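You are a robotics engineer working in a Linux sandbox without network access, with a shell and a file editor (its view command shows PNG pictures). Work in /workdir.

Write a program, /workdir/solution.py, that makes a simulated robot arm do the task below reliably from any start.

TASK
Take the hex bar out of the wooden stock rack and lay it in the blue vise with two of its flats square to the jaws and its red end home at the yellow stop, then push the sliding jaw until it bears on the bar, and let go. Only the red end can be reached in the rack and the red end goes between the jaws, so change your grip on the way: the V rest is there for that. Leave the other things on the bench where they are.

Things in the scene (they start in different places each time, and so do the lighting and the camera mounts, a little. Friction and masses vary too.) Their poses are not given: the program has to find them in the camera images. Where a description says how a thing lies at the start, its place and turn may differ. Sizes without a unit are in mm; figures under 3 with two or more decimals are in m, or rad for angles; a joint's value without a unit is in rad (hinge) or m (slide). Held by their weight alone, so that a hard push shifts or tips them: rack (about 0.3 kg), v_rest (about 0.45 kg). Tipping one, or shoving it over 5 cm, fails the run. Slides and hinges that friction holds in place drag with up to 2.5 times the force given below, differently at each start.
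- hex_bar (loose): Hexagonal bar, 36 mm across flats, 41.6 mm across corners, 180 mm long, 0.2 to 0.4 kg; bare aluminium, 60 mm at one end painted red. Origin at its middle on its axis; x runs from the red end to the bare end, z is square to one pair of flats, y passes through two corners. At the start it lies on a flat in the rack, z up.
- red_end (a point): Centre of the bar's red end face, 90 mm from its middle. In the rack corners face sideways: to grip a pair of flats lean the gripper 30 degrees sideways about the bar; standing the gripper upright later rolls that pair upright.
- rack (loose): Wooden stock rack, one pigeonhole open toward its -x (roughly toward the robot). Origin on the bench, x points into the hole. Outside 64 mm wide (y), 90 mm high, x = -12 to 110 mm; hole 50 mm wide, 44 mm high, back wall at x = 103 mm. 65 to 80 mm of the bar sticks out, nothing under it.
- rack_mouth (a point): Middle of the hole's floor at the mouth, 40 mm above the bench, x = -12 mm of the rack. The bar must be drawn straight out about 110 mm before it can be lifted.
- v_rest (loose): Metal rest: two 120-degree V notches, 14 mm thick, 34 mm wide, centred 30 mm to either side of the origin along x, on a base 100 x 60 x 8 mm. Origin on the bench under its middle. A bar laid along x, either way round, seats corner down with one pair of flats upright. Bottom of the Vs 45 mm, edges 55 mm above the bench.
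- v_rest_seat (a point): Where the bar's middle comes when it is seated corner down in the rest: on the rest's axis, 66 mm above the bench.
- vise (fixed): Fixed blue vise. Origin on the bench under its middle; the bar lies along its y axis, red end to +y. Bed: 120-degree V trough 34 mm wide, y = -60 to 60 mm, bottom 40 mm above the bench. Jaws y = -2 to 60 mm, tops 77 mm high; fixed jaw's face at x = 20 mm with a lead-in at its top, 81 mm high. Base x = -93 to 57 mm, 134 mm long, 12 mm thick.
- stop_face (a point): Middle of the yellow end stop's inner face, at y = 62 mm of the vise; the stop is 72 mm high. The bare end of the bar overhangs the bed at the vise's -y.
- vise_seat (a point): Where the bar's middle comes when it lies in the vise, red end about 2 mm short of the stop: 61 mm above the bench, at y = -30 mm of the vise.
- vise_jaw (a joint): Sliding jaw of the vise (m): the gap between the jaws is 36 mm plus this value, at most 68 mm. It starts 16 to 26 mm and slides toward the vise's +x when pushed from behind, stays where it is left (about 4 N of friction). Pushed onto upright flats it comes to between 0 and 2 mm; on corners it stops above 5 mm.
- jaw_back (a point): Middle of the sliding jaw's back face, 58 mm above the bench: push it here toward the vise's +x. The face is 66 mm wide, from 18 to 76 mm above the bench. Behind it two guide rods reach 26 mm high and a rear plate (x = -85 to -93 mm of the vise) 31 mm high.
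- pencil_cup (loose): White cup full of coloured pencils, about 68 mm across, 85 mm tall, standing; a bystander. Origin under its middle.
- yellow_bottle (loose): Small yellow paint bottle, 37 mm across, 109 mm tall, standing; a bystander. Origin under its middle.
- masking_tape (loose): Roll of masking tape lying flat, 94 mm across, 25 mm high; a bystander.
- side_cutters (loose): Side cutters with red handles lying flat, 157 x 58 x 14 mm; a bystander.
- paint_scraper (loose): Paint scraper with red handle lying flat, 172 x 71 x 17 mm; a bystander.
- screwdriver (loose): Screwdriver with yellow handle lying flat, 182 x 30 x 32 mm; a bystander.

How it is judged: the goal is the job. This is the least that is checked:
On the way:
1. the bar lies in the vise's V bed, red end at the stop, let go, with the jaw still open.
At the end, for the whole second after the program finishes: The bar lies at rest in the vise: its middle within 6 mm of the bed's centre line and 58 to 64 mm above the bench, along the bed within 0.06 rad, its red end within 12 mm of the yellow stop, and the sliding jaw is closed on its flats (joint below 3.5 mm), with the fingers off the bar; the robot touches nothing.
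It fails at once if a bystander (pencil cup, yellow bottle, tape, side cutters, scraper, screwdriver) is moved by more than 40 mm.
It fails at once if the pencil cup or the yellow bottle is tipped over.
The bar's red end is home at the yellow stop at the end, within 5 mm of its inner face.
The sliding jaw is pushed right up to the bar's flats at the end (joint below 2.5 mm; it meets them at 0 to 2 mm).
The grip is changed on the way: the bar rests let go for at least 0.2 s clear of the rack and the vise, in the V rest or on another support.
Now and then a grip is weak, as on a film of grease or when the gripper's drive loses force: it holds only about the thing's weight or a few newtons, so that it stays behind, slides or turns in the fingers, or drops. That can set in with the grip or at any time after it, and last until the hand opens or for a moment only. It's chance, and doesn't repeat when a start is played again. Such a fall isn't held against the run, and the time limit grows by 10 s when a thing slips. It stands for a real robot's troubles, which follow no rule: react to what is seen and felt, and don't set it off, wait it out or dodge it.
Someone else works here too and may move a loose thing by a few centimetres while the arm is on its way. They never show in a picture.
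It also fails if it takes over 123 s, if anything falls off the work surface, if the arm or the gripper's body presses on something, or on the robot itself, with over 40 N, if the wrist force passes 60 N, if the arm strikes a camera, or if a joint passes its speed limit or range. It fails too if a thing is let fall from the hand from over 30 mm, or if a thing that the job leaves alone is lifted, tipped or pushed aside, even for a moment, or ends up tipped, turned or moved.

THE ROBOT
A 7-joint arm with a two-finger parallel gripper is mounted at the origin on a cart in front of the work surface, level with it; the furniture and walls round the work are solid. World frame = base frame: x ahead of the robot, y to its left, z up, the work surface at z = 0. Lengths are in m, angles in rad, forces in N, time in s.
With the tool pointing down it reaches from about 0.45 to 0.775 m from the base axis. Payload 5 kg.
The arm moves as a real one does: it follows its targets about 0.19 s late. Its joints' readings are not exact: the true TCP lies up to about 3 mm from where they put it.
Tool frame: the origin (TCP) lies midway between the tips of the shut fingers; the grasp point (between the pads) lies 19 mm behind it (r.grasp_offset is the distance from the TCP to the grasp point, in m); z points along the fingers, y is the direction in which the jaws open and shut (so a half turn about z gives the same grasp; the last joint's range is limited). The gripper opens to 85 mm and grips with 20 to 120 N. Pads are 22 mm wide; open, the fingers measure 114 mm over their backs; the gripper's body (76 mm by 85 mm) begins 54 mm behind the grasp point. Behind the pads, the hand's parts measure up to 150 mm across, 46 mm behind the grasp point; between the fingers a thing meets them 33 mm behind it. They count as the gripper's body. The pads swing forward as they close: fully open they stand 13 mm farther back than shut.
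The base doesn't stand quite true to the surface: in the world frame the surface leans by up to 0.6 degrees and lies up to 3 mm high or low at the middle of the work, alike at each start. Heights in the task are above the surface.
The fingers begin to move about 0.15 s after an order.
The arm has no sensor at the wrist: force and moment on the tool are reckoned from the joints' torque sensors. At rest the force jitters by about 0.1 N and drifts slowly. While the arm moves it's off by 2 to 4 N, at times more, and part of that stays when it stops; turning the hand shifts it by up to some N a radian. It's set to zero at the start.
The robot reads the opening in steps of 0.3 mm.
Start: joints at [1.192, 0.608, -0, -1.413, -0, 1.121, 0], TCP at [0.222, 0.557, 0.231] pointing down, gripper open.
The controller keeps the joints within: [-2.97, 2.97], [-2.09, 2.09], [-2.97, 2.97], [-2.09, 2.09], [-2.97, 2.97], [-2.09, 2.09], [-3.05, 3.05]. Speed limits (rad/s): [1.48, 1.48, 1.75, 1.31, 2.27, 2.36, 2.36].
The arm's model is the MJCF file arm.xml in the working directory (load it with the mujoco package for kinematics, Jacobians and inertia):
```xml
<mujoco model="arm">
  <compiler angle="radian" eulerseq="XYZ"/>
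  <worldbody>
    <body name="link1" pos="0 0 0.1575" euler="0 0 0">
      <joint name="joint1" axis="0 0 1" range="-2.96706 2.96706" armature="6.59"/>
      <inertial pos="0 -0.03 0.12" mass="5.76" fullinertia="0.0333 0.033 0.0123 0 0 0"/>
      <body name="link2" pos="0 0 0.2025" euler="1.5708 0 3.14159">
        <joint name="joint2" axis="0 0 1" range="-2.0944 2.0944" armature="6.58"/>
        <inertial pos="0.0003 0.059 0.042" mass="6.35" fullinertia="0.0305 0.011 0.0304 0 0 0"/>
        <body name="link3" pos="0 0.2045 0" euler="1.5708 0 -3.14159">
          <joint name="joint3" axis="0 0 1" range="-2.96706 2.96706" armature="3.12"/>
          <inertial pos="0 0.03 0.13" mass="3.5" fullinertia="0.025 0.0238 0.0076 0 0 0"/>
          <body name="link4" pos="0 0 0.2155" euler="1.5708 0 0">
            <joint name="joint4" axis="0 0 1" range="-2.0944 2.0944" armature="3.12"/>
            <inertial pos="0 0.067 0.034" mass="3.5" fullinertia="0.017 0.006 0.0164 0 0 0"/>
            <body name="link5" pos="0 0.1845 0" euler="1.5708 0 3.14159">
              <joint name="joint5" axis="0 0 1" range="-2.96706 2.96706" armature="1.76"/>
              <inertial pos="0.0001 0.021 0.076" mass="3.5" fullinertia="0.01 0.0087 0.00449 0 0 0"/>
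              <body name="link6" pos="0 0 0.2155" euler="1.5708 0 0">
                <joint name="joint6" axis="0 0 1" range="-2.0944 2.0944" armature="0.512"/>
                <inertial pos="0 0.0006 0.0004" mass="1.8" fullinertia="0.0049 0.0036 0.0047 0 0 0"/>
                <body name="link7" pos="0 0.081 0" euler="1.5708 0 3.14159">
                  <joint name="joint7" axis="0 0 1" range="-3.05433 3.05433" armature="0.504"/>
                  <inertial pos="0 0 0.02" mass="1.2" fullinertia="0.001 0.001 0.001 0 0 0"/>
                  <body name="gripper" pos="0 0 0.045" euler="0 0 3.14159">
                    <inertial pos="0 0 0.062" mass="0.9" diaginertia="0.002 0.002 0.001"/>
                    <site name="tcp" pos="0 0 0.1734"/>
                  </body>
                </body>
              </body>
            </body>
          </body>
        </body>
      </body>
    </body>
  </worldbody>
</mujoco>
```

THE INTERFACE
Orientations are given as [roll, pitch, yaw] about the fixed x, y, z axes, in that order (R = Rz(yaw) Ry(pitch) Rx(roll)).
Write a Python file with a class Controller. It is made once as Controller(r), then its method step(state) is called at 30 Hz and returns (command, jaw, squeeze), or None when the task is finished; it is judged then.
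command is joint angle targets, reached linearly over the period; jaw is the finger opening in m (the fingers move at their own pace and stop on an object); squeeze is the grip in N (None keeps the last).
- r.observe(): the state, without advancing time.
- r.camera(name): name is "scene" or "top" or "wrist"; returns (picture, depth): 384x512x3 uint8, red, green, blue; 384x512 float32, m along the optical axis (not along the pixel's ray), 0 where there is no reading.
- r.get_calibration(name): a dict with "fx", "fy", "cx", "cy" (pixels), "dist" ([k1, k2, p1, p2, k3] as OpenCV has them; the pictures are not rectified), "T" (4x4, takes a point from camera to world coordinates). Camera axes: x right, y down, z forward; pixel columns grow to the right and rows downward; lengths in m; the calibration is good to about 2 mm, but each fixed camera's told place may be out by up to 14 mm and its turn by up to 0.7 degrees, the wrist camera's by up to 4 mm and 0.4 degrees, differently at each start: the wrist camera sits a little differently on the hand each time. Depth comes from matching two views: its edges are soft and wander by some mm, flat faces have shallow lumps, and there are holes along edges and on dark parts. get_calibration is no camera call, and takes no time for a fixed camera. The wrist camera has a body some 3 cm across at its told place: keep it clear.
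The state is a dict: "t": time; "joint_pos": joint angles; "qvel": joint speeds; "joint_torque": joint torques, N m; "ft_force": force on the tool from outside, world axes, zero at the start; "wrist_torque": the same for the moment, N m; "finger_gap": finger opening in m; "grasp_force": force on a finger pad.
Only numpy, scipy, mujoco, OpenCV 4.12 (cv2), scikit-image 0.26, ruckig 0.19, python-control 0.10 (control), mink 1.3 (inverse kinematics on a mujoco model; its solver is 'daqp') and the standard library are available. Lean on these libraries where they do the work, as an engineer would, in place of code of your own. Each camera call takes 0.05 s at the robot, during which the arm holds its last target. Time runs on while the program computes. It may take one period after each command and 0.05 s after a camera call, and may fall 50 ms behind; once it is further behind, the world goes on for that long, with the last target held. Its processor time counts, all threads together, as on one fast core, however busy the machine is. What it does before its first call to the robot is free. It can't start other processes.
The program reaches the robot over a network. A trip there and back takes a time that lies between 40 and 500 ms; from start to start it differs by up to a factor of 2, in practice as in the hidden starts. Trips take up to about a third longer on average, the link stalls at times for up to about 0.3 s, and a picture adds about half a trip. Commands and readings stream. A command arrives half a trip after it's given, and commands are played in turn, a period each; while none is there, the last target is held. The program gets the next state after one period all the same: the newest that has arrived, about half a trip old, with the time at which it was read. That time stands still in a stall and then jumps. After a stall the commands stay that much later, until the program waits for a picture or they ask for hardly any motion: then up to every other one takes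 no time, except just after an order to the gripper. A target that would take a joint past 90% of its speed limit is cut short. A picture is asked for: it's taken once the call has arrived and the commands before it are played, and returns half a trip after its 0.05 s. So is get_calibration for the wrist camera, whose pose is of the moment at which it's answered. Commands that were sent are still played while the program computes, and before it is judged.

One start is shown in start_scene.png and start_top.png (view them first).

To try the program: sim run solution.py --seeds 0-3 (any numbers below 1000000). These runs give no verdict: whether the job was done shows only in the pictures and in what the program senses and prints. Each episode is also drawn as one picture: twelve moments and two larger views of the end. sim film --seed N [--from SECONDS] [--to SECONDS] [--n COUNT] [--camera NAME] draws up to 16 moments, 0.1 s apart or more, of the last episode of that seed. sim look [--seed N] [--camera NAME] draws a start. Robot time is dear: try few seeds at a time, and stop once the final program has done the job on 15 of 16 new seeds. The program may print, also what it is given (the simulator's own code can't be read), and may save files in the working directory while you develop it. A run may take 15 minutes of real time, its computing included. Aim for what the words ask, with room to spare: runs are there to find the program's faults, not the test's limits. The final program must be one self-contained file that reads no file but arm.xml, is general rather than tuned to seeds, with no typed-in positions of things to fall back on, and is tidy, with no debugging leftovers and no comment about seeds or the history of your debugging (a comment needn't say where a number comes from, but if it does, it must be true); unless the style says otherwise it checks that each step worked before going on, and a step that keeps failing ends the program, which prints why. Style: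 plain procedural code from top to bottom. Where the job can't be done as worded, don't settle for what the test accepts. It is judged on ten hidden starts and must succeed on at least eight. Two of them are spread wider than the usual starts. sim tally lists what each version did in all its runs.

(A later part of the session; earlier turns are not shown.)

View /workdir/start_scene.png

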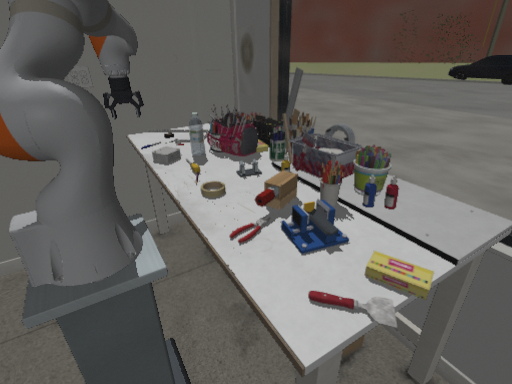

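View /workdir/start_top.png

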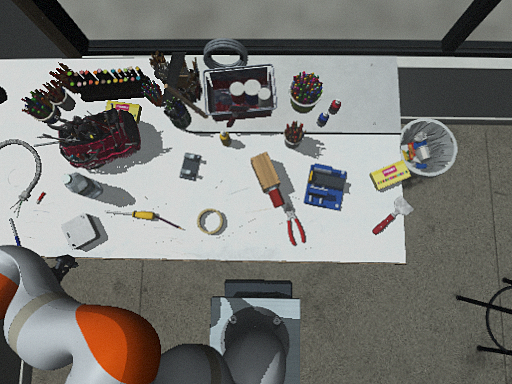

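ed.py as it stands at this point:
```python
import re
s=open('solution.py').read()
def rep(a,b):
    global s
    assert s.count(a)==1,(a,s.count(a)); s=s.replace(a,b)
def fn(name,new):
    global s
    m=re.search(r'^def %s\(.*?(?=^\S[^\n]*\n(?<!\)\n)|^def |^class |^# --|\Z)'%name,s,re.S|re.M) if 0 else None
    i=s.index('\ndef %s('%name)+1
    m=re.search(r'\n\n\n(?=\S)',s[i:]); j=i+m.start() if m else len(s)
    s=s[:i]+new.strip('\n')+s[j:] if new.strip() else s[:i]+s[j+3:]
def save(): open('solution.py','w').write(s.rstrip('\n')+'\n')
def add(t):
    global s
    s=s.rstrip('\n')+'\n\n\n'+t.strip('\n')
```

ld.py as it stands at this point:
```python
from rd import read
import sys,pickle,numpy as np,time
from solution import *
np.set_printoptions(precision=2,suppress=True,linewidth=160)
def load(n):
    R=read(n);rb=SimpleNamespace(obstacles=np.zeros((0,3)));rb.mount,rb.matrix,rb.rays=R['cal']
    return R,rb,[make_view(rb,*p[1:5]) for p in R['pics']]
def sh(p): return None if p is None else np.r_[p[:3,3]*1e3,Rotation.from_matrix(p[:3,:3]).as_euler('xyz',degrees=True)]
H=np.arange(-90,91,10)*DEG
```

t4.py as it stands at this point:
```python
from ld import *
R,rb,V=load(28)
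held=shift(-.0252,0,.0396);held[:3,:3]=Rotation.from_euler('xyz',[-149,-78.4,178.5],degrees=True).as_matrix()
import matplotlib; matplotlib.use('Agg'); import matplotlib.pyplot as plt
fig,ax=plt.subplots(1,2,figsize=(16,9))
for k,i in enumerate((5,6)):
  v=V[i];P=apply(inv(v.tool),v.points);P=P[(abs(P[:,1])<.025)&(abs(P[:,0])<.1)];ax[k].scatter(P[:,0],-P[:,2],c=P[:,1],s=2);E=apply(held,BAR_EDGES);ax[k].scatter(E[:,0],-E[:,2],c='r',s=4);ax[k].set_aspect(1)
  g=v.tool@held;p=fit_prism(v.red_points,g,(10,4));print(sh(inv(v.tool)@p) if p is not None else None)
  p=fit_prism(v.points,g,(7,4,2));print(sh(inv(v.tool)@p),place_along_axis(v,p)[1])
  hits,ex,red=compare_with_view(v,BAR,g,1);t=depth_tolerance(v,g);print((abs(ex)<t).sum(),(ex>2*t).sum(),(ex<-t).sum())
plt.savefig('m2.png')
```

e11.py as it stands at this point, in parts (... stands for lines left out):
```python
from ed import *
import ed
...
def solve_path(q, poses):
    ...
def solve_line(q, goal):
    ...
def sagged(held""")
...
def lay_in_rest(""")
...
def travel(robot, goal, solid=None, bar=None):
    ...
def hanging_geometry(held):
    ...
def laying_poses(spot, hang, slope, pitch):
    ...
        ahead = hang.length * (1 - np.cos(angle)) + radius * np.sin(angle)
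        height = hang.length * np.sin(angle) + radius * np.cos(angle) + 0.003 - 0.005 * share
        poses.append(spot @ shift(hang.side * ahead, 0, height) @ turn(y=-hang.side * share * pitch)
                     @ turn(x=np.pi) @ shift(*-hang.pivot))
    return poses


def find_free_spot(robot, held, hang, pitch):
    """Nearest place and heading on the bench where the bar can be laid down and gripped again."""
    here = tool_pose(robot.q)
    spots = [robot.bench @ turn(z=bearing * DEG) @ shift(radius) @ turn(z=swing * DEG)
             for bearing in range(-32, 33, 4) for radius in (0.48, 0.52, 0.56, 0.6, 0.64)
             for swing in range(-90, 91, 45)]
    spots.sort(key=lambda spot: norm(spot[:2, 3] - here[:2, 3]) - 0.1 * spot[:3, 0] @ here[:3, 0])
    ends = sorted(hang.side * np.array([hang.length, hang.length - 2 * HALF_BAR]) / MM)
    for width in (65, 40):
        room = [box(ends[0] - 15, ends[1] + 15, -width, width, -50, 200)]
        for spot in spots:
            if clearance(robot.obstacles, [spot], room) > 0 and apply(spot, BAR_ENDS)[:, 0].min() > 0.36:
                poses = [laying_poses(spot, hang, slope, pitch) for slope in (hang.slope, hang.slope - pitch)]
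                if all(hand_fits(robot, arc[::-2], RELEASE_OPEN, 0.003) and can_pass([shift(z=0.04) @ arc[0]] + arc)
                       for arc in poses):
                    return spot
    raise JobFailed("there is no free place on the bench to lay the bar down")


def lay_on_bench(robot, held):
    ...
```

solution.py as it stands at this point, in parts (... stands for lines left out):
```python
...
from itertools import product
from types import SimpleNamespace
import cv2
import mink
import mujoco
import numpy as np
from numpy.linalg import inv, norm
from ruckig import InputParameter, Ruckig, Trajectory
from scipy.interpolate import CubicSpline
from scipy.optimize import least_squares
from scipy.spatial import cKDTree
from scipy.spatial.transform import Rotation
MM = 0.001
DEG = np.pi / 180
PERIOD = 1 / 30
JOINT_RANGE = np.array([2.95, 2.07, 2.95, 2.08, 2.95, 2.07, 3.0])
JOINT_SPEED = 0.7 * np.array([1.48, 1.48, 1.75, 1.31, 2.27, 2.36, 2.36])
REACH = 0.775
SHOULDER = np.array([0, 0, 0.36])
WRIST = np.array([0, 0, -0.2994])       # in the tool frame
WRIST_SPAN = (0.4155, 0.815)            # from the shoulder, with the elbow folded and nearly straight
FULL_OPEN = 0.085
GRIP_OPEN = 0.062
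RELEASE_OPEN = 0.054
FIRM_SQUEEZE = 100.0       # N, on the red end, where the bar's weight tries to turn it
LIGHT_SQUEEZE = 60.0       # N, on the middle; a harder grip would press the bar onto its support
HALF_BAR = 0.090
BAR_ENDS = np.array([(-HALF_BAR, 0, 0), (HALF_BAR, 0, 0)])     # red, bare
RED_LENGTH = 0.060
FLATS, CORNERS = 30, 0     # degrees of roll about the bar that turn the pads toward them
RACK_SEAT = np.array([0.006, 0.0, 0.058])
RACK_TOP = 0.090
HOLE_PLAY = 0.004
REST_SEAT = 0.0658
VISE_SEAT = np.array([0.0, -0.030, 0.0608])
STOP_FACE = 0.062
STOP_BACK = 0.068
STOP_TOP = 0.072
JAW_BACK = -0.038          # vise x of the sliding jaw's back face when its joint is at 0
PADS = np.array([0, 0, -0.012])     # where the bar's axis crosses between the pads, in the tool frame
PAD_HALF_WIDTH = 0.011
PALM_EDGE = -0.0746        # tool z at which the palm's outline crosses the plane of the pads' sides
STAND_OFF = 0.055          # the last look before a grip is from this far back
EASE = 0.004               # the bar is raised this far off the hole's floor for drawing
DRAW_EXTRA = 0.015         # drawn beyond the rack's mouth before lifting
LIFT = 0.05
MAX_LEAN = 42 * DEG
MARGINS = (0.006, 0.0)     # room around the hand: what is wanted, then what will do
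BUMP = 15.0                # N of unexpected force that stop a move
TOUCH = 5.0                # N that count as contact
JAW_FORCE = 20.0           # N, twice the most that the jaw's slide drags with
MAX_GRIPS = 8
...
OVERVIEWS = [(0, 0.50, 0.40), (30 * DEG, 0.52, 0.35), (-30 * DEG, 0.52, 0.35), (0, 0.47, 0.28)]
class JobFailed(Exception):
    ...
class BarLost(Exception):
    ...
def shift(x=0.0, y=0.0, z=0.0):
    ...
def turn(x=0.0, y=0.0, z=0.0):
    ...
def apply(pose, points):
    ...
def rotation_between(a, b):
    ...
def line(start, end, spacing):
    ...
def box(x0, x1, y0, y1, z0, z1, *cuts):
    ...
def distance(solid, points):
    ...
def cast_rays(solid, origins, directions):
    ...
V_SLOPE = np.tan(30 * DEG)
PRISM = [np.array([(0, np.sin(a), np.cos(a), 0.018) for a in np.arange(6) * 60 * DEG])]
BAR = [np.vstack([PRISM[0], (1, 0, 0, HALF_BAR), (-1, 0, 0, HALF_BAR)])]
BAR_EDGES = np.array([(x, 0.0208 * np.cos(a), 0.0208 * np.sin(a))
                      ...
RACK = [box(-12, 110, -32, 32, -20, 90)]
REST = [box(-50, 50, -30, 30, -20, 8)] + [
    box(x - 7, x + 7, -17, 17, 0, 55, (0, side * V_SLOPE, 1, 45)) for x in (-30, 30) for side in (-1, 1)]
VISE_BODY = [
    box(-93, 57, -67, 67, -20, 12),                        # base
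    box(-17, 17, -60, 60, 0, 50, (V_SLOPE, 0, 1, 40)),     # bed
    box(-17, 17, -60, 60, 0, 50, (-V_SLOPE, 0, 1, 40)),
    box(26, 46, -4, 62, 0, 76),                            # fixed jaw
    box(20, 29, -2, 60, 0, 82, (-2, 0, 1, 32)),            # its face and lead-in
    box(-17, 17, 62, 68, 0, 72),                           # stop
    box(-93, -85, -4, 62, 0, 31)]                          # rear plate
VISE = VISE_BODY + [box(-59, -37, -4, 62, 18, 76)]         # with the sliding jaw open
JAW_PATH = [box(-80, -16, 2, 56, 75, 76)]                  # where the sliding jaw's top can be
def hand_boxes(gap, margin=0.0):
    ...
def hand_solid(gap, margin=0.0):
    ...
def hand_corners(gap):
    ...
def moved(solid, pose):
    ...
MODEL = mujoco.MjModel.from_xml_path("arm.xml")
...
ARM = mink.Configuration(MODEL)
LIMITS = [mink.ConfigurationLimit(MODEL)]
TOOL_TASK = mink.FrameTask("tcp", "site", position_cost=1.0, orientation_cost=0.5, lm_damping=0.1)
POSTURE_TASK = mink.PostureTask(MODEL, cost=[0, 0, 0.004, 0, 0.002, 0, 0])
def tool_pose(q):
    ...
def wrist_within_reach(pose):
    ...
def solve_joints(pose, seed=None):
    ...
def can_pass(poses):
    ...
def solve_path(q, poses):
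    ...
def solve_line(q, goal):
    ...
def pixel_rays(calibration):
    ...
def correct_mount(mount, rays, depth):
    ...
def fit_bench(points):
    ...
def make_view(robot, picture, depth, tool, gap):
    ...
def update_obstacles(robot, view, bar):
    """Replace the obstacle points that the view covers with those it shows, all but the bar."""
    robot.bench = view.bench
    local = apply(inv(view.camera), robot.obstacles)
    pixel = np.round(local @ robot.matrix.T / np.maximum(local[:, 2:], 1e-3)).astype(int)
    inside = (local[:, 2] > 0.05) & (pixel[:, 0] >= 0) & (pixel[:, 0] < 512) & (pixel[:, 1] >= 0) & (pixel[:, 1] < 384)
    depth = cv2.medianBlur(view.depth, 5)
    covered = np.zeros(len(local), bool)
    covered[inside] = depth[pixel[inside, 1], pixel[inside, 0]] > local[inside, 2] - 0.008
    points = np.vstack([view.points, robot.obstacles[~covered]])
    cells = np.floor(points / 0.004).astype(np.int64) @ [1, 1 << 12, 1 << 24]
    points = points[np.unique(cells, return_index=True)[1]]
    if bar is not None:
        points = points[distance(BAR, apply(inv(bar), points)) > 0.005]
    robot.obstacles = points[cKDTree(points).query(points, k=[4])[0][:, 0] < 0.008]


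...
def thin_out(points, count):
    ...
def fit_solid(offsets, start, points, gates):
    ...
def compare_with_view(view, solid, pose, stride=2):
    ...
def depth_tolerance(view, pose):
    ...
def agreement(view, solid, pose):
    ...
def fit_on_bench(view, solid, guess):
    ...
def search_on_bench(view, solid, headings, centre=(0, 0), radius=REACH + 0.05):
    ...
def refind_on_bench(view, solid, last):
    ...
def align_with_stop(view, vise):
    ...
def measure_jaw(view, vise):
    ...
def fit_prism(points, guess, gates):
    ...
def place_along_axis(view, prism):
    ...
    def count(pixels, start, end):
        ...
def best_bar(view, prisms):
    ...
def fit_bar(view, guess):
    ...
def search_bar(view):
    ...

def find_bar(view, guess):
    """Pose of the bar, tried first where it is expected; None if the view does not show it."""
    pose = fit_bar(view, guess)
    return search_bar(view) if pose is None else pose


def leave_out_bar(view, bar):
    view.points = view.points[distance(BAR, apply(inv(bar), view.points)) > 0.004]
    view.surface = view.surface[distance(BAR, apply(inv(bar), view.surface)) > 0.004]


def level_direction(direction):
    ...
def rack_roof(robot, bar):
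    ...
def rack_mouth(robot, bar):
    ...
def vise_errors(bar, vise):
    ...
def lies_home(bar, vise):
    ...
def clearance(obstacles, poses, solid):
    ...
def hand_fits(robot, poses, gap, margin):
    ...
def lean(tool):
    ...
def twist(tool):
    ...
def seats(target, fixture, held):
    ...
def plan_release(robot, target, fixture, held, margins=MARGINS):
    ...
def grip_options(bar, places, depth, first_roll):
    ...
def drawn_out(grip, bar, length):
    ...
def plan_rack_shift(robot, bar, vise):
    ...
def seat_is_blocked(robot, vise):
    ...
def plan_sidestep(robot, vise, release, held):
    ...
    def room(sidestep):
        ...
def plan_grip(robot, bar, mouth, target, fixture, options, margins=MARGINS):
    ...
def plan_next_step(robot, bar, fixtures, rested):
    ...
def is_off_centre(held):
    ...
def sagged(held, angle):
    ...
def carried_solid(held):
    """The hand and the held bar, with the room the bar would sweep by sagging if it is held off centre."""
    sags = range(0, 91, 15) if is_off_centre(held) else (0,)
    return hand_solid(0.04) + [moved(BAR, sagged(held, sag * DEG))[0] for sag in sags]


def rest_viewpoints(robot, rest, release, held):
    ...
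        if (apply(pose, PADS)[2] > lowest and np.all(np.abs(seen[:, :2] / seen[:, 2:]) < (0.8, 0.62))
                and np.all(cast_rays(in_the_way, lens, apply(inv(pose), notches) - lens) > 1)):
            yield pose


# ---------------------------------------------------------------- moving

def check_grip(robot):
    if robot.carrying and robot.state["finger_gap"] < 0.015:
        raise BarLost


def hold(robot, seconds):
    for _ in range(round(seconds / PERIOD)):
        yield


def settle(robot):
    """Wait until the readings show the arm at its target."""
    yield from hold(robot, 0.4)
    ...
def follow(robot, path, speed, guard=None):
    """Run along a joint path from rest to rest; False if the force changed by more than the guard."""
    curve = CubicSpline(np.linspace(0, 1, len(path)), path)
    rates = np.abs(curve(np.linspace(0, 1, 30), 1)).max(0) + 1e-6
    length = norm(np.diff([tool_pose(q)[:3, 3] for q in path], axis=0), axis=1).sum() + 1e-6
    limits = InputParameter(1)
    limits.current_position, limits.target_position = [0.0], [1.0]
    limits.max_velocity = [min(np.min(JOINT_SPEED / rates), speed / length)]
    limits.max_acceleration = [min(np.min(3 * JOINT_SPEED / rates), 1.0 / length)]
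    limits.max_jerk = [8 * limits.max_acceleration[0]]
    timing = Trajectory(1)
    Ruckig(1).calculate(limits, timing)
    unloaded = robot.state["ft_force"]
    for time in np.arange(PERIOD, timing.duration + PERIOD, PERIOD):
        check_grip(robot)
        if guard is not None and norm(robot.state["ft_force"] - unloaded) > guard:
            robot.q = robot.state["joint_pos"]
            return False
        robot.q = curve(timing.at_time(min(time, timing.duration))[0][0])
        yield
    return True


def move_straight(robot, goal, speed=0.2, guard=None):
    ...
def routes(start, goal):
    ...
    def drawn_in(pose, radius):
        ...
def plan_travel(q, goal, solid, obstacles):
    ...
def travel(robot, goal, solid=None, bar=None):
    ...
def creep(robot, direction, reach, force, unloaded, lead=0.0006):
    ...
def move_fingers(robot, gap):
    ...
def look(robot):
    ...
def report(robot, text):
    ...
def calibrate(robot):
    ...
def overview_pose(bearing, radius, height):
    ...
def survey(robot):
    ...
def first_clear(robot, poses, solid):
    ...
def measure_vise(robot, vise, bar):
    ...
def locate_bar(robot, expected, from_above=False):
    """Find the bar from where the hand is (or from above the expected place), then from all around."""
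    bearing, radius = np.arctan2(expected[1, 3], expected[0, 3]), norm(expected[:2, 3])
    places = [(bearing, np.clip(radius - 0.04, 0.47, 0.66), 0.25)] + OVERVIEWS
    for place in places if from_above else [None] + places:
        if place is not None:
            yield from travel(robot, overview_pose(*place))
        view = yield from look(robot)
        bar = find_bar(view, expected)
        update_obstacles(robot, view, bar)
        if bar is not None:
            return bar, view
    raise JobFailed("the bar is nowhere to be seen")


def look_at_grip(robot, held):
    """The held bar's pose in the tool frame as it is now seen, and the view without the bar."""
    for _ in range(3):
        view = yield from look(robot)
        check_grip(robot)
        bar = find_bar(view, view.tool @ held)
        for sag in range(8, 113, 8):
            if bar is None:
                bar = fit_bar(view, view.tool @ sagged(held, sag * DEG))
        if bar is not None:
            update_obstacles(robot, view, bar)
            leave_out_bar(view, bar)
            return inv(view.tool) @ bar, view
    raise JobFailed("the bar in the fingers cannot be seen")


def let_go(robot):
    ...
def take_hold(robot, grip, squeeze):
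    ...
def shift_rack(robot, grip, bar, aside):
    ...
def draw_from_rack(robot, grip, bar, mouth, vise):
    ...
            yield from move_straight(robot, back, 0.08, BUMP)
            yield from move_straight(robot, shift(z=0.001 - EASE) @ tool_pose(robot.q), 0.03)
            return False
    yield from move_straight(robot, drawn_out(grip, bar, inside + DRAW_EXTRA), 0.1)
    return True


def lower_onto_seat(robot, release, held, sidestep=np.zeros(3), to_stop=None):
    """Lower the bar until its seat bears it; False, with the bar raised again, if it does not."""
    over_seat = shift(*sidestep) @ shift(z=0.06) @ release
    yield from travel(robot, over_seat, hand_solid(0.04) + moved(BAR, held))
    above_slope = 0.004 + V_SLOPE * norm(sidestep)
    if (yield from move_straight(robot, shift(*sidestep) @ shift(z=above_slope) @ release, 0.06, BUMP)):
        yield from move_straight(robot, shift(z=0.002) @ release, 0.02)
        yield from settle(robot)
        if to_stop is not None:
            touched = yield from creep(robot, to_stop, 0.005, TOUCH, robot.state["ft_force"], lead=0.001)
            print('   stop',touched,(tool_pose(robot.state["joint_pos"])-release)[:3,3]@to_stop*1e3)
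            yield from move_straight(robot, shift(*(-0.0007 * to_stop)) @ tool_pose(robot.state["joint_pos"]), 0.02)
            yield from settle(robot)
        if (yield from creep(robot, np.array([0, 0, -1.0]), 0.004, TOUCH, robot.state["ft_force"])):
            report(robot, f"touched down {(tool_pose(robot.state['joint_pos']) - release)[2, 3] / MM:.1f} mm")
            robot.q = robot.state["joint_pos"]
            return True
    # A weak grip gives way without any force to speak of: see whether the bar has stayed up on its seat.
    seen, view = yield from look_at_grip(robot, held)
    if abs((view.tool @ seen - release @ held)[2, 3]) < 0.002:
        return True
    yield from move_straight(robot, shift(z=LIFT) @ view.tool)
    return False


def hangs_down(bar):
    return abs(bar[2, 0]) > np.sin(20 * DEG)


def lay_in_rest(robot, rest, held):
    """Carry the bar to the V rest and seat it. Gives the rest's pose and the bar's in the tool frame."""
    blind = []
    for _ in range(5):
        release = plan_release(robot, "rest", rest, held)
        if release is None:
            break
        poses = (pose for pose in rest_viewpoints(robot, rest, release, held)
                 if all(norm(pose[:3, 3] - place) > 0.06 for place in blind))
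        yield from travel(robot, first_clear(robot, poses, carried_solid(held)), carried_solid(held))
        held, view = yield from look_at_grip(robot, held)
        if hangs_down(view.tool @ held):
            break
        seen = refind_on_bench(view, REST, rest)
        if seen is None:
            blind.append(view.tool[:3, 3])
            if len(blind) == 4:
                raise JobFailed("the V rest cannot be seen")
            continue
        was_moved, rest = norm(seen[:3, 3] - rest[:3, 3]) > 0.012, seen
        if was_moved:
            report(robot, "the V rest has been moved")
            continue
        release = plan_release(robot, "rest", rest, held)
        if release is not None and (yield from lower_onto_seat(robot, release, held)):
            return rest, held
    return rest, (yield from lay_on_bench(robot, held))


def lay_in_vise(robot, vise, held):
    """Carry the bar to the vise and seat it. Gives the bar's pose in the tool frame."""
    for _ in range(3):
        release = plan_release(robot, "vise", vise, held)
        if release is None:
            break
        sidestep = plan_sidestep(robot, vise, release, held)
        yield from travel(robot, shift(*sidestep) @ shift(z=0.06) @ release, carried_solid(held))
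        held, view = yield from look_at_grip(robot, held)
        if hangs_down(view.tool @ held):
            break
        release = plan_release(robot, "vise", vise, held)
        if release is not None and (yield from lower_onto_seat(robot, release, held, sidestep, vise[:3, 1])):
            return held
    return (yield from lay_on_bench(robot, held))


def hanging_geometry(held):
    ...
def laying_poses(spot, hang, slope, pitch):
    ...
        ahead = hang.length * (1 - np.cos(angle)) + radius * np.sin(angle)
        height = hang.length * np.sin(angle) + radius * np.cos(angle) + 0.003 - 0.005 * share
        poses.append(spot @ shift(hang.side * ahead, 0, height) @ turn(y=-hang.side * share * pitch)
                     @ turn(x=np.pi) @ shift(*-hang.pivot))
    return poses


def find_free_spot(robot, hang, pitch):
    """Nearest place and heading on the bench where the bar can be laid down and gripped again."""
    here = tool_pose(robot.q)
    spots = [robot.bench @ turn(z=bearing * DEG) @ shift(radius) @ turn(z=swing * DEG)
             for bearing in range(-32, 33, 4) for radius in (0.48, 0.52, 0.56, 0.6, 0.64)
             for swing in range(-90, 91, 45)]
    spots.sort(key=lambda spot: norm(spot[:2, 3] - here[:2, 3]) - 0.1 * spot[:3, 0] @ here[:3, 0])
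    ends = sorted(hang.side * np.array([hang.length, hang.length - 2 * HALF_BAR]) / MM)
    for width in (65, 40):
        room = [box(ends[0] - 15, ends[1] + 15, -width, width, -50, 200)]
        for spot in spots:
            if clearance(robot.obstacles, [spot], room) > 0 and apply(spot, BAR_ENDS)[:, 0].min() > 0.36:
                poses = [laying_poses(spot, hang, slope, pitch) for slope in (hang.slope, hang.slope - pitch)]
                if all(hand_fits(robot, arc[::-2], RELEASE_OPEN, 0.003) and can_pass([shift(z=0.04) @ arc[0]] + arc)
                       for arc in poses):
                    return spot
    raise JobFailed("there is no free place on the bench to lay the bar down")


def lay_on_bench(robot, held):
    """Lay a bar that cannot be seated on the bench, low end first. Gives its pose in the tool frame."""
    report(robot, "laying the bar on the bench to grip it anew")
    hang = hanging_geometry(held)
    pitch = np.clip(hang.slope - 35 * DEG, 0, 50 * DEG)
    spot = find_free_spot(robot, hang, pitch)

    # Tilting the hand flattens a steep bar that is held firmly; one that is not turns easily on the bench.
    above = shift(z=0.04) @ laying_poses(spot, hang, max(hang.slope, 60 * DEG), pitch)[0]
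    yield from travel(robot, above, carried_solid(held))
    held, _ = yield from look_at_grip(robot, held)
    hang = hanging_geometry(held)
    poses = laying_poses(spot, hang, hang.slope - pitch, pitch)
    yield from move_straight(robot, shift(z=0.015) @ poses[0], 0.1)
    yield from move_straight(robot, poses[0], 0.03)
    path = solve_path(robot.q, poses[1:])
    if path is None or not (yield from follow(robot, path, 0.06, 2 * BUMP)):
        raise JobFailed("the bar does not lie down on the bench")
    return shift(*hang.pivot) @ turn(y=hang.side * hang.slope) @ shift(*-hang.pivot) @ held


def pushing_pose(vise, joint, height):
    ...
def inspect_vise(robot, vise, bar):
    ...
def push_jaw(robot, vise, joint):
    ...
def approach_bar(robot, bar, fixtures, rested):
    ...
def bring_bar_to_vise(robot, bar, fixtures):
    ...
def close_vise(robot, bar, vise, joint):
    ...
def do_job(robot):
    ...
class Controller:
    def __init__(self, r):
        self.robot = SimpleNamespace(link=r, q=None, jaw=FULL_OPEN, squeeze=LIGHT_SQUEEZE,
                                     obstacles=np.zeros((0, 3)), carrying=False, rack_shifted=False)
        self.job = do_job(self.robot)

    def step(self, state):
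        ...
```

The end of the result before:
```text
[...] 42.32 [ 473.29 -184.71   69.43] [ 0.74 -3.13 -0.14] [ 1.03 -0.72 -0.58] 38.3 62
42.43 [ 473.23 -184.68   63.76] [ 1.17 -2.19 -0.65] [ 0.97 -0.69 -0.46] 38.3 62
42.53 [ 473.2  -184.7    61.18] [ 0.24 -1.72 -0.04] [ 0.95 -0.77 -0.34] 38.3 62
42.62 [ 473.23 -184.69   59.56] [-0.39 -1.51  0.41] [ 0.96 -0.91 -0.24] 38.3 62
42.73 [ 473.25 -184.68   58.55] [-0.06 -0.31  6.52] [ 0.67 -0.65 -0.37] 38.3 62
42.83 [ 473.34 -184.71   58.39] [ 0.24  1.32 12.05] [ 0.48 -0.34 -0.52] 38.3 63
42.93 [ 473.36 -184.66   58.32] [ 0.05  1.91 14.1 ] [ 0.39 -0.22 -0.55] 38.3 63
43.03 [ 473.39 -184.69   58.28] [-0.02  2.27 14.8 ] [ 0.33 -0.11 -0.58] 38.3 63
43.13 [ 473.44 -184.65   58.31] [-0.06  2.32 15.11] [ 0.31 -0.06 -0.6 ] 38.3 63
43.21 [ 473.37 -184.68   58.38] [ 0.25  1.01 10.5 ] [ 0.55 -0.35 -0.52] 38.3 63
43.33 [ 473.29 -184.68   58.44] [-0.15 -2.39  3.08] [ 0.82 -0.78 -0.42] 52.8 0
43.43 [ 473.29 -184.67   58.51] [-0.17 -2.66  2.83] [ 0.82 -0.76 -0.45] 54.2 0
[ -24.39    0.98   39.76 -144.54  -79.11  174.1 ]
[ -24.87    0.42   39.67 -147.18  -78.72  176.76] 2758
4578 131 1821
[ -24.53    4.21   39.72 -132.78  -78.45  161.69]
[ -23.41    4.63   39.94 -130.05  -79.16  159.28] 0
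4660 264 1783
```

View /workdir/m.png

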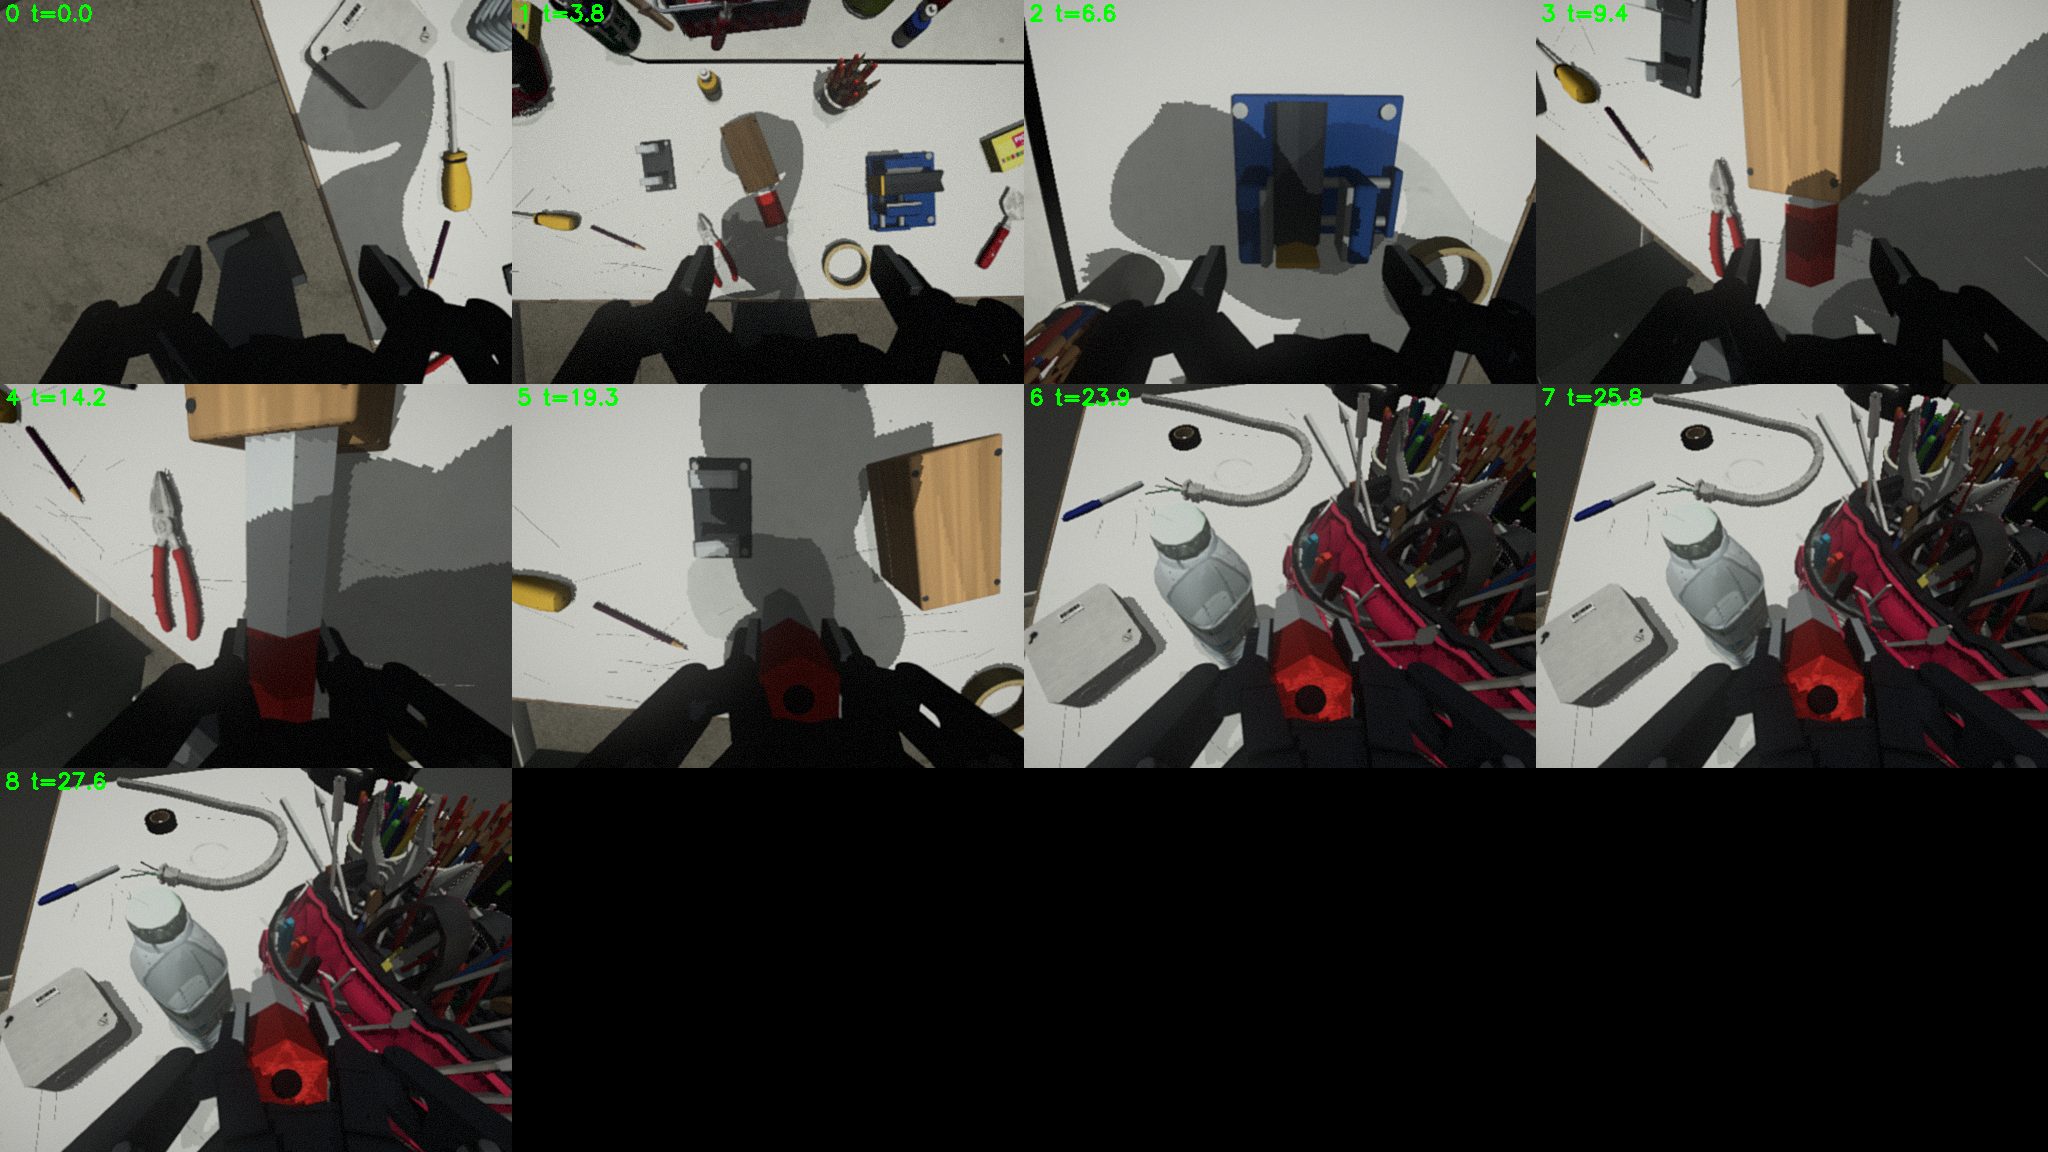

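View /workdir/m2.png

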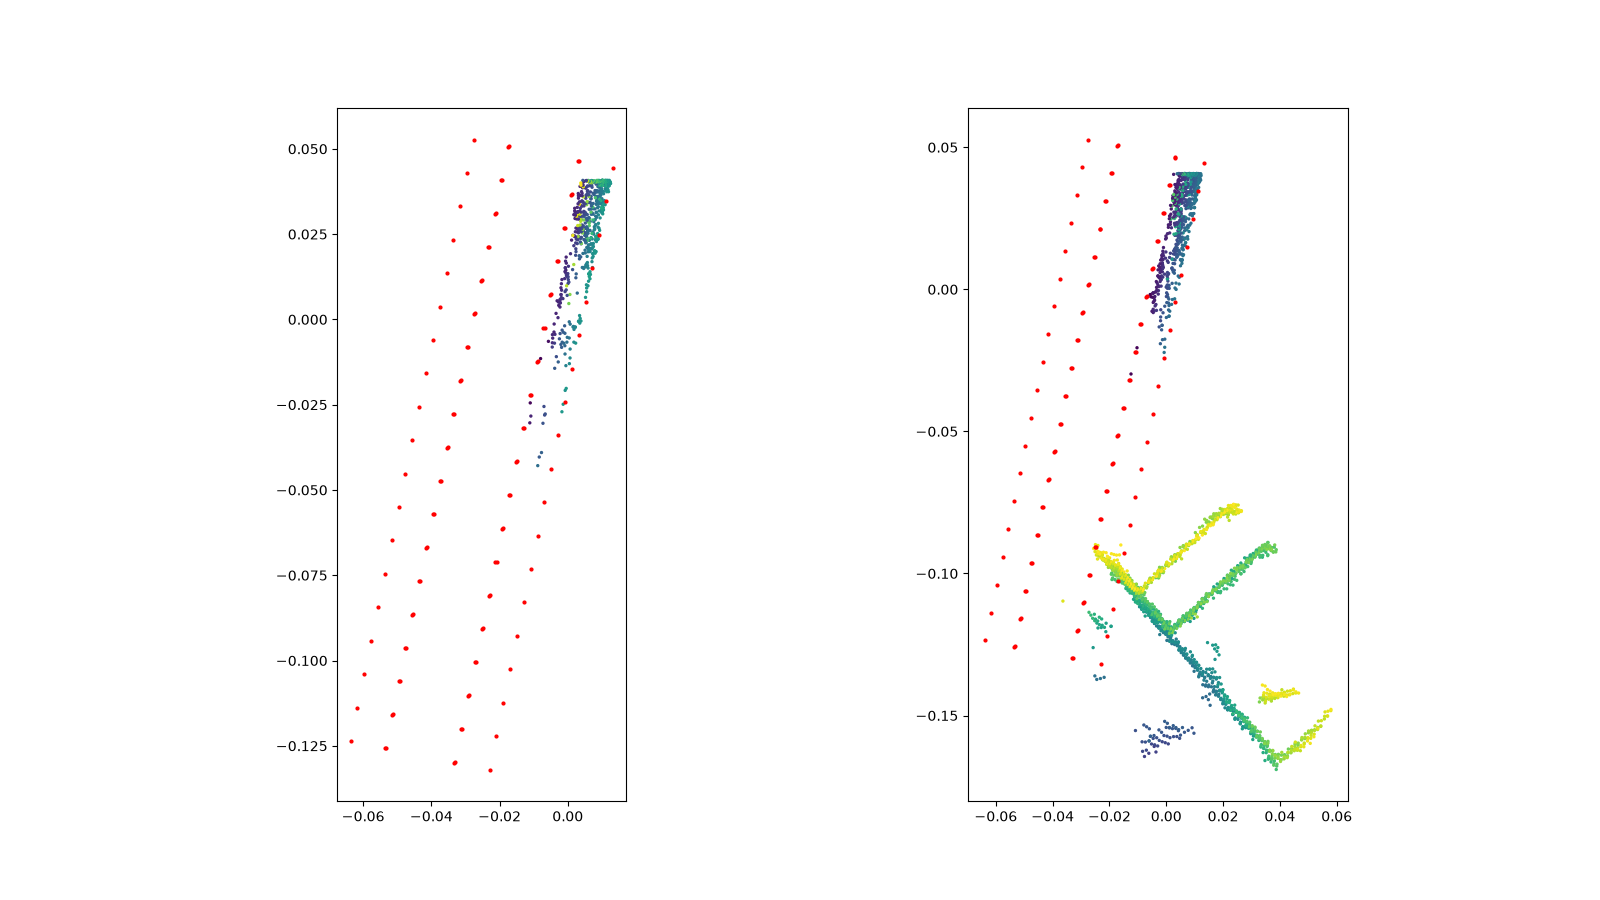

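```bash
cd /workdir; cat > e12.py <<'E'
from ed import *
import ed
rep("def leave_out_bar(",'''def fit_hanging_bar(view, held):
    """Pose of a bar that has swung down about the pads, from the paint between the fingers; or None."""
    pixels = view.red & (view.depth > 0)
    paint = apply(inv(view.tool) @ view.camera, view.rays[pixels] * view.depth[pixels, None])
    paint = thin_out(paint[(norm(paint - PADS, axis=1) < 0.075) & (np.abs(paint[:, 1]) < 0.02)], 600)

    def swung(p):
        return shift(p[0], 0, p[1]) @ shift(*PADS) @ turn(y=p[2]) @ shift(*-PADS) @ held

    def offsets(p, points):
        return distance(BAR, apply(inv(swung(p)), points))

    fits = [fit_solid(offsets, (0, 0, angle * DEG), paint, (15, 6, 3)) for angle in range(-120, 61, 20)]
    shares = [0 if fit is None else np.mean(np.abs(offsets(fit, paint)) < 0.0015) for fit in fits]
    return view.tool @ swung(fits[np.argmax(shares)]) if max(shares) > 0.7 else None


def leave_out_bar(''')
i=ed.s.index("        bar = find_bar(view, view.tool @ held)");j=ed.s.index("        if bar is not None:\n            update_obstacles(robot, view, bar)\n            leave")
ed.s=ed.s[:i]+"""        robot.grip_force, robot.grip_stirred = robot.state["grasp_force"], False
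        bar = None if hanging_geometry(held).slope > 50 * DEG else fit_bar(view, view.tool @ held)
        if bar is None:
            bar = fit_hanging_bar(view, held)
        for sag in (10, -10, 20, -20, 30, -30, 40, -40):
            if bar is None:
                bar = fit_bar(view, view.tool @ swung(held, sag * DEG))
"""+ed.s[j:]
ed.s=ed.s.replace("""    def swung(p):
        return shift(p[0], 0, p[1]) @ shift(*PADS) @ turn(y=p[2]) @ shift(*-PADS) @ held

    def offsets(p, points):
        return distance(BAR, apply(inv(swung(p)), points))
""","""    def pose(p):
        return shift(p[0], 0, p[1]) @ swung(held, p[2])

    def offsets(p, points):
        return distance(BAR, apply(inv(pose(p)), points))
""").replace("view.tool @ swung(fits[np.argmax(shares)])","view.tool @ pose(fits[np.argmax(shares)])").replace("range(-120, 61, 20)","range(-60, 121, 20)")
fn('sagged','')
rep("def fit_hanging_bar(",'''def swung(held, angle):
    """The held bar's pose after it has turned about the pads, its end on the camera's side going down."""
    return shift(*PADS) @ turn(y=-angle) @ shift(*-PADS) @ held


def fit_hanging_bar(''')
rep("sagged(held, sag * DEG))[0]","swung(held, np.sign(held[0, 3]) * sag * DEG))[0]")
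fn('check_grip','''
def check_grip(robot):
    """Notice by the fingers' readings whether a carried bar has stirred or gone."""
    if robot.carrying:
        if robot.state["finger_gap"] < 0.015:
            raise BarLost
        robot.grip_stirred |= abs(robot.state["grasp_force"] - robot.grip_force) > 1.5
''')
rep("""    for _ in range(round(seconds / PERIOD)):
""","""    for _ in range(round(seconds / PERIOD)):
        check_grip(robot)
""")
rep("""< 0.003:
            break
        yield
""","""< 0.003:
            break
        yield from hold(robot, PERIOD)
""")
rep("carrying=False, ","carrying=False, grip_force=0.0, grip_stirred=False,\n                                     ")
fn('lower_onto_seat','''
def lower_onto_seat(robot, release, held, sidestep=np.zeros(3), to_stop=None):
    """Lower the bar until its seat bears it, feeling for the stop first if a direction to it is given.

    Gives whether the bar is seated (if not, it is raised again) and its pose in the tool frame.
    """
    seat, down = release @ held, np.array([0, 0, -1.0])
    yield from travel(robot, shift(*sidestep) @ shift(z=0.06) @ release, hand_solid(0.04) + moved(BAR, held))
    clear = yield from move_straight(robot, shift(*sidestep) @ shift(z=0.02) @ release, 0.08, BUMP)
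    yield from settle(robot)
    if clear and robot.grip_stirred:
        held, _ = yield from look_at_grip(robot, held)
        clear = norm(rotation_between(release, seat @ inv(held))) < 10 * DEG
        release = seat @ inv(held)
    above_slope = shift(*sidestep) @ shift(z=0.004 + V_SLOPE * norm(sidestep)) @ release
    if clear and (yield from move_straight(robot, above_slope, 0.05, BUMP)):
        yield from move_straight(robot, shift(z=0.002) @ release, 0.02)
        yield from settle(robot)
        if to_stop is not None:
            touched = yield from creep(robot, to_stop, 0.005, TOUCH, robot.state["ft_force"], lead=0.001)
            print('   stop',touched,(tool_pose(robot.state["joint_pos"])-release)[:3,3]@to_stop*1e3)
            yield from move_straight(robot, shift(*(-0.0007 * to_stop)) @ tool_pose(robot.state["joint_pos"]), 0.02)
            yield from settle(robot)
        if (yield from creep(robot, down, 0.004, TOUCH, robot.state["ft_force"])):
            report(robot, f"touched down {(tool_pose(robot.state['joint_pos']) - release)[2, 3] / MM:.1f} mm")
            robot.q = robot.state["joint_pos"]
            return True, held

    # A weak grip gives way without any force to speak of: see whether the bar has come to lie on its seat.
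    held, view = yield from look_at_grip(robot, held)
    if np.all(np.abs(apply(view.tool @ held, BAR_ENDS) - apply(seat, BAR_ENDS))[:, 2] < 0.0025):
        return True, held
    yield from move_straight(robot, shift(z=LIFT) @ view.tool)
    return False, held
''')
rep("""        if release is not None and (yield from lower_onto_seat(robot, release, held)):
            return rest, held
""","""        if release is not None:
            seated, held = yield from lower_onto_seat(robot, release, held)
            if seated:
                return rest, held
""")
rep("""        if release is not None and (yield from lower_onto_seat(robot, release, held, sidestep, vise[:3, 1])):
            return held
""","""        if release is not None:
            seated, held = yield from lower_onto_seat(robot, release, held, sidestep, vise[:3, 1])
            if seated:
                return held
""")
rep("def find_free_spot(robot, hang, pitch):\n    \"\"\"Nearest place and heading on the bench where the bar can be laid down and gripped again.","def find_free_spot(robot, held, hang, pitch):\n    \"\"\"Nearest place on the bench where the bar can be laid and gripped again, and a tool pose above it.")
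rep("""                if all(hand_fits(robot, arc[::-2], RELEASE_OPEN, 0.003) and can_pass([shift(z=0.04) @ arc[0]] + arc)
                       for arc in poses):
                    return spot
""","""                above = shift(z=spot[2, 3] + hang.length + 0.05 - poses[1][0][2, 3]) @ poses[1][0]
                if clearance(robot.obstacles, [above], carried_solid(held)) > 0.01 and all(
                        hand_fits(robot, arc[::-2], RELEASE_OPEN, 0.003) and can_pass([above] + arc) for arc in poses):
                    return spot, above
""")
rep("spot = find_free_spot(robot, hang, pitch)","spot, above = find_free_spot(robot, held, hang, pitch)")
rep("    above = shift(z=0.04) @ laying_poses(spot, hang, max(hang.slope, 60 * DEG), pitch)[0]\n","")
save()
E
python e12.py; cat > t4.py <<'E'
from ld import *
for n,idx in ((28,(4,5,6,7,8)),(29,(4,5,6,7)),(23,(4,5))):
  R,rb,V=load(n)
  held=shift(.046,0,-.0125)@turn(x=150*DEG)
  for i in idx:
    t=time.time();b=fit_hanging_bar(V[i],held);print(n,i,None if b is None else (sh(inv(V[i].tool)@b),hanging_geometry(inv(V[i].tool)@b).slope/DEG,hanging_geometry(inv(V[i].tool)@b).length),time.time()-t)
import glob
for n in range(16,30):
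  L=read(n)['log'];F=np.array([s['grasp_force'] for s,c in L]);z=np.array([tool_pose(s['joint_pos'])[2,3] for s,c in L]);t=np.array([s['t'] for s,c in L])
  m=(F>20)&(z>.075);print(n,[np.round([F[m&k].min(),F[m&k].max()],1) for k in (t<t[m].min()+12,t>t[m].max()-5)] if m.any() else '')
E
python t4.py;(cat solution.py rec.txt; echo "LATE=False;AT=10;LEN=12;JAW=0.0359"; cat inj.txt) > dev.py; sim run dev.py --seeds 49
```

```text
28 4 (array([ 49.53,   0.  , -12.49, 150.  ,   0.  ,   0.  ]), np.float64(0.0018191507193859888), np.float64(0.04047408808573865)) 0.4222676753997803
28 5 (array([ -26.15,   -0.  ,   43.28,  -30.  ,  -78.24, -180.  ]), np.float64(101.75616813909383), np.float64(0.14944614052478591)) 0.3747262954711914
28 6 (array([-26.61,   0.  ,  43.11, -30.  , -77.87, 180.  ]), np.float64(102.12703136233685), np.float64(0.1494654873666945)) 0.28139805793762207
28 7 (array([-26.6 ,   0.  ,  43.07, -30.  , -77.84, 180.  ]), np.float64(102.16127392161144), np.float64(0.14944223829197273)) 0.3691720962524414
28 8 (array([-26.52,   0.  ,  43.11, -30.  , -77.99, 180.  ]), np.float64(102.01260735963902), np.float64(0.14942489027706304)) 0.42310070991516113
29 4 (array([ 42.26,  -0.  , -12.51, 150.  ,   0.02,   0.  ]), np.float64(0.020722443389201893), np.float64(0.0477362406305427)) 0.3914210796356201
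29 5 (array([ 17.2 ,  -0.  ,  34.43, 150.  , -62.95,   0.  ]), np.float64(62.95129612764261), np.float64(0.13917372708649908)) 0.3971693515777588
29 6 (array([ 16.96,  -0.  ,  34.49, 150.  , -63.16,   0.  ]), np.float64(63.16475171418177), np.float64(0.1391383886581827)) 0.34099507331848145
29 7 None 0.37926626205444336
23 4 (array([ 45.55,  -0.  , -12.56, 150.  ,   0.09,   0.  ]), np.float64(0.08720526618782767), np.float64(0.044444328821411694)) 0.35739994049072266
23 5 (array([-49.86,  -0.  , -38.11, 150.  , -29.52,   0.  ]), np.float64(29.52078563020926), np.float64(0.033749421860264826)) 0.3377811908721924
16 [array([99.5, 99.6]), array([99.6, 99.6])]
17 [array([99.5, 99.6]), array([99.6, 99.7])]
18 [array([99.5, 99.6]), array([99.7, 99.7])]
19 
20 [array([99.6, 99.7]), array([84.3, 99.8])]
21 [array([99.6, 99.7]), array([99.7, 99.7])]
22 [array([99.5, 99.6]), array([99.7, 99.8])]
23 [array([ 41.3, 103.6]), array([103.3, 103.6])]
24 [array([ 25.9, 103.6]), array([99.7, 99.7])]
25 [array([61.4, 99.9]), array([61.4, 99.9])]
26 [array([99.6, 99.7]), array([99.7, 99.7])]
27 [array([ 99.6, 100.5]), array([99.7, 99.7])]
28 [array([ 23., 100.]), array([100., 100.])]
29 [array([ 91.9, 101.1]), array([59.9, 60. ])]
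seed 49: ran (76.67 s, 3.11 s of it while the program computed)
  peaks (forces smoothed over 0.04 s; joint_speed as a share of its limit): {'wrist_N': 29.49, 'joint_speed': 0.7}
  printed:
    /workdir/d/r_030.pkl
      9.2 s  taking the bar to the rest
     13.9 s     held [46.8, -0.0, -13.0, 150.0, 0.0, -0.0] -> [47.3, -0.1, -12.4, 150.0, 0.2, 0.3] gap 34.2 F 100
     16.7 s  INJECT
     19.2 s     held [46.8, -0.0, -13.0, 150.0, 0.0, -0.0] -> [-26.4, -0.0, 44.5, -30.0, -78.2, 180.0] gap 34.5 F 100
     19.2 s  laying the bar on the bench to grip it anew
     23.3 s     held [-26.4, -0.0, 44.5, -30.0, -78.2, 180.0] -> [-26.9, -0.0, 44.2, -30.0, -77.8, 180.0] gap 34.5 F 100
     31.6 s  taking the bar to the rest
     36.8 s     held [0.0, 0.0, -11.0, 180.0, 0.0, 0.0] -> [0.0, -0.5, -10.5, 179.9, -0.0, -0.0] gap 39.0 F 61
     42.4 s  touched down -0.3 mm
     45.9 s  taking the bar to the vise
     53.9 s     held [-0.0, 0.0, -10.0, 150.0, 0.0, 0.0] -> [0.5, -0.4, -9.7, 150.0, 0.0, 0.0] gap 34.8 F 60
       stop True 2.4564586766185257
     61.0 s  touched down 0.3 mm
              home [-0.5 -0.3  0.1  0.1 -0.2]
       jaw True 1.1228374625179427
     75.0 s  jaw at 0.4 mm, red end 0.3 mm from the stop
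              home [ 1.3  0.9  0.3  0.1 -0.3]
     75.0 s  done
    delay 0.53
seed 49 drawn, picture: /workdir/pics/film_33_49.png
1 run
```

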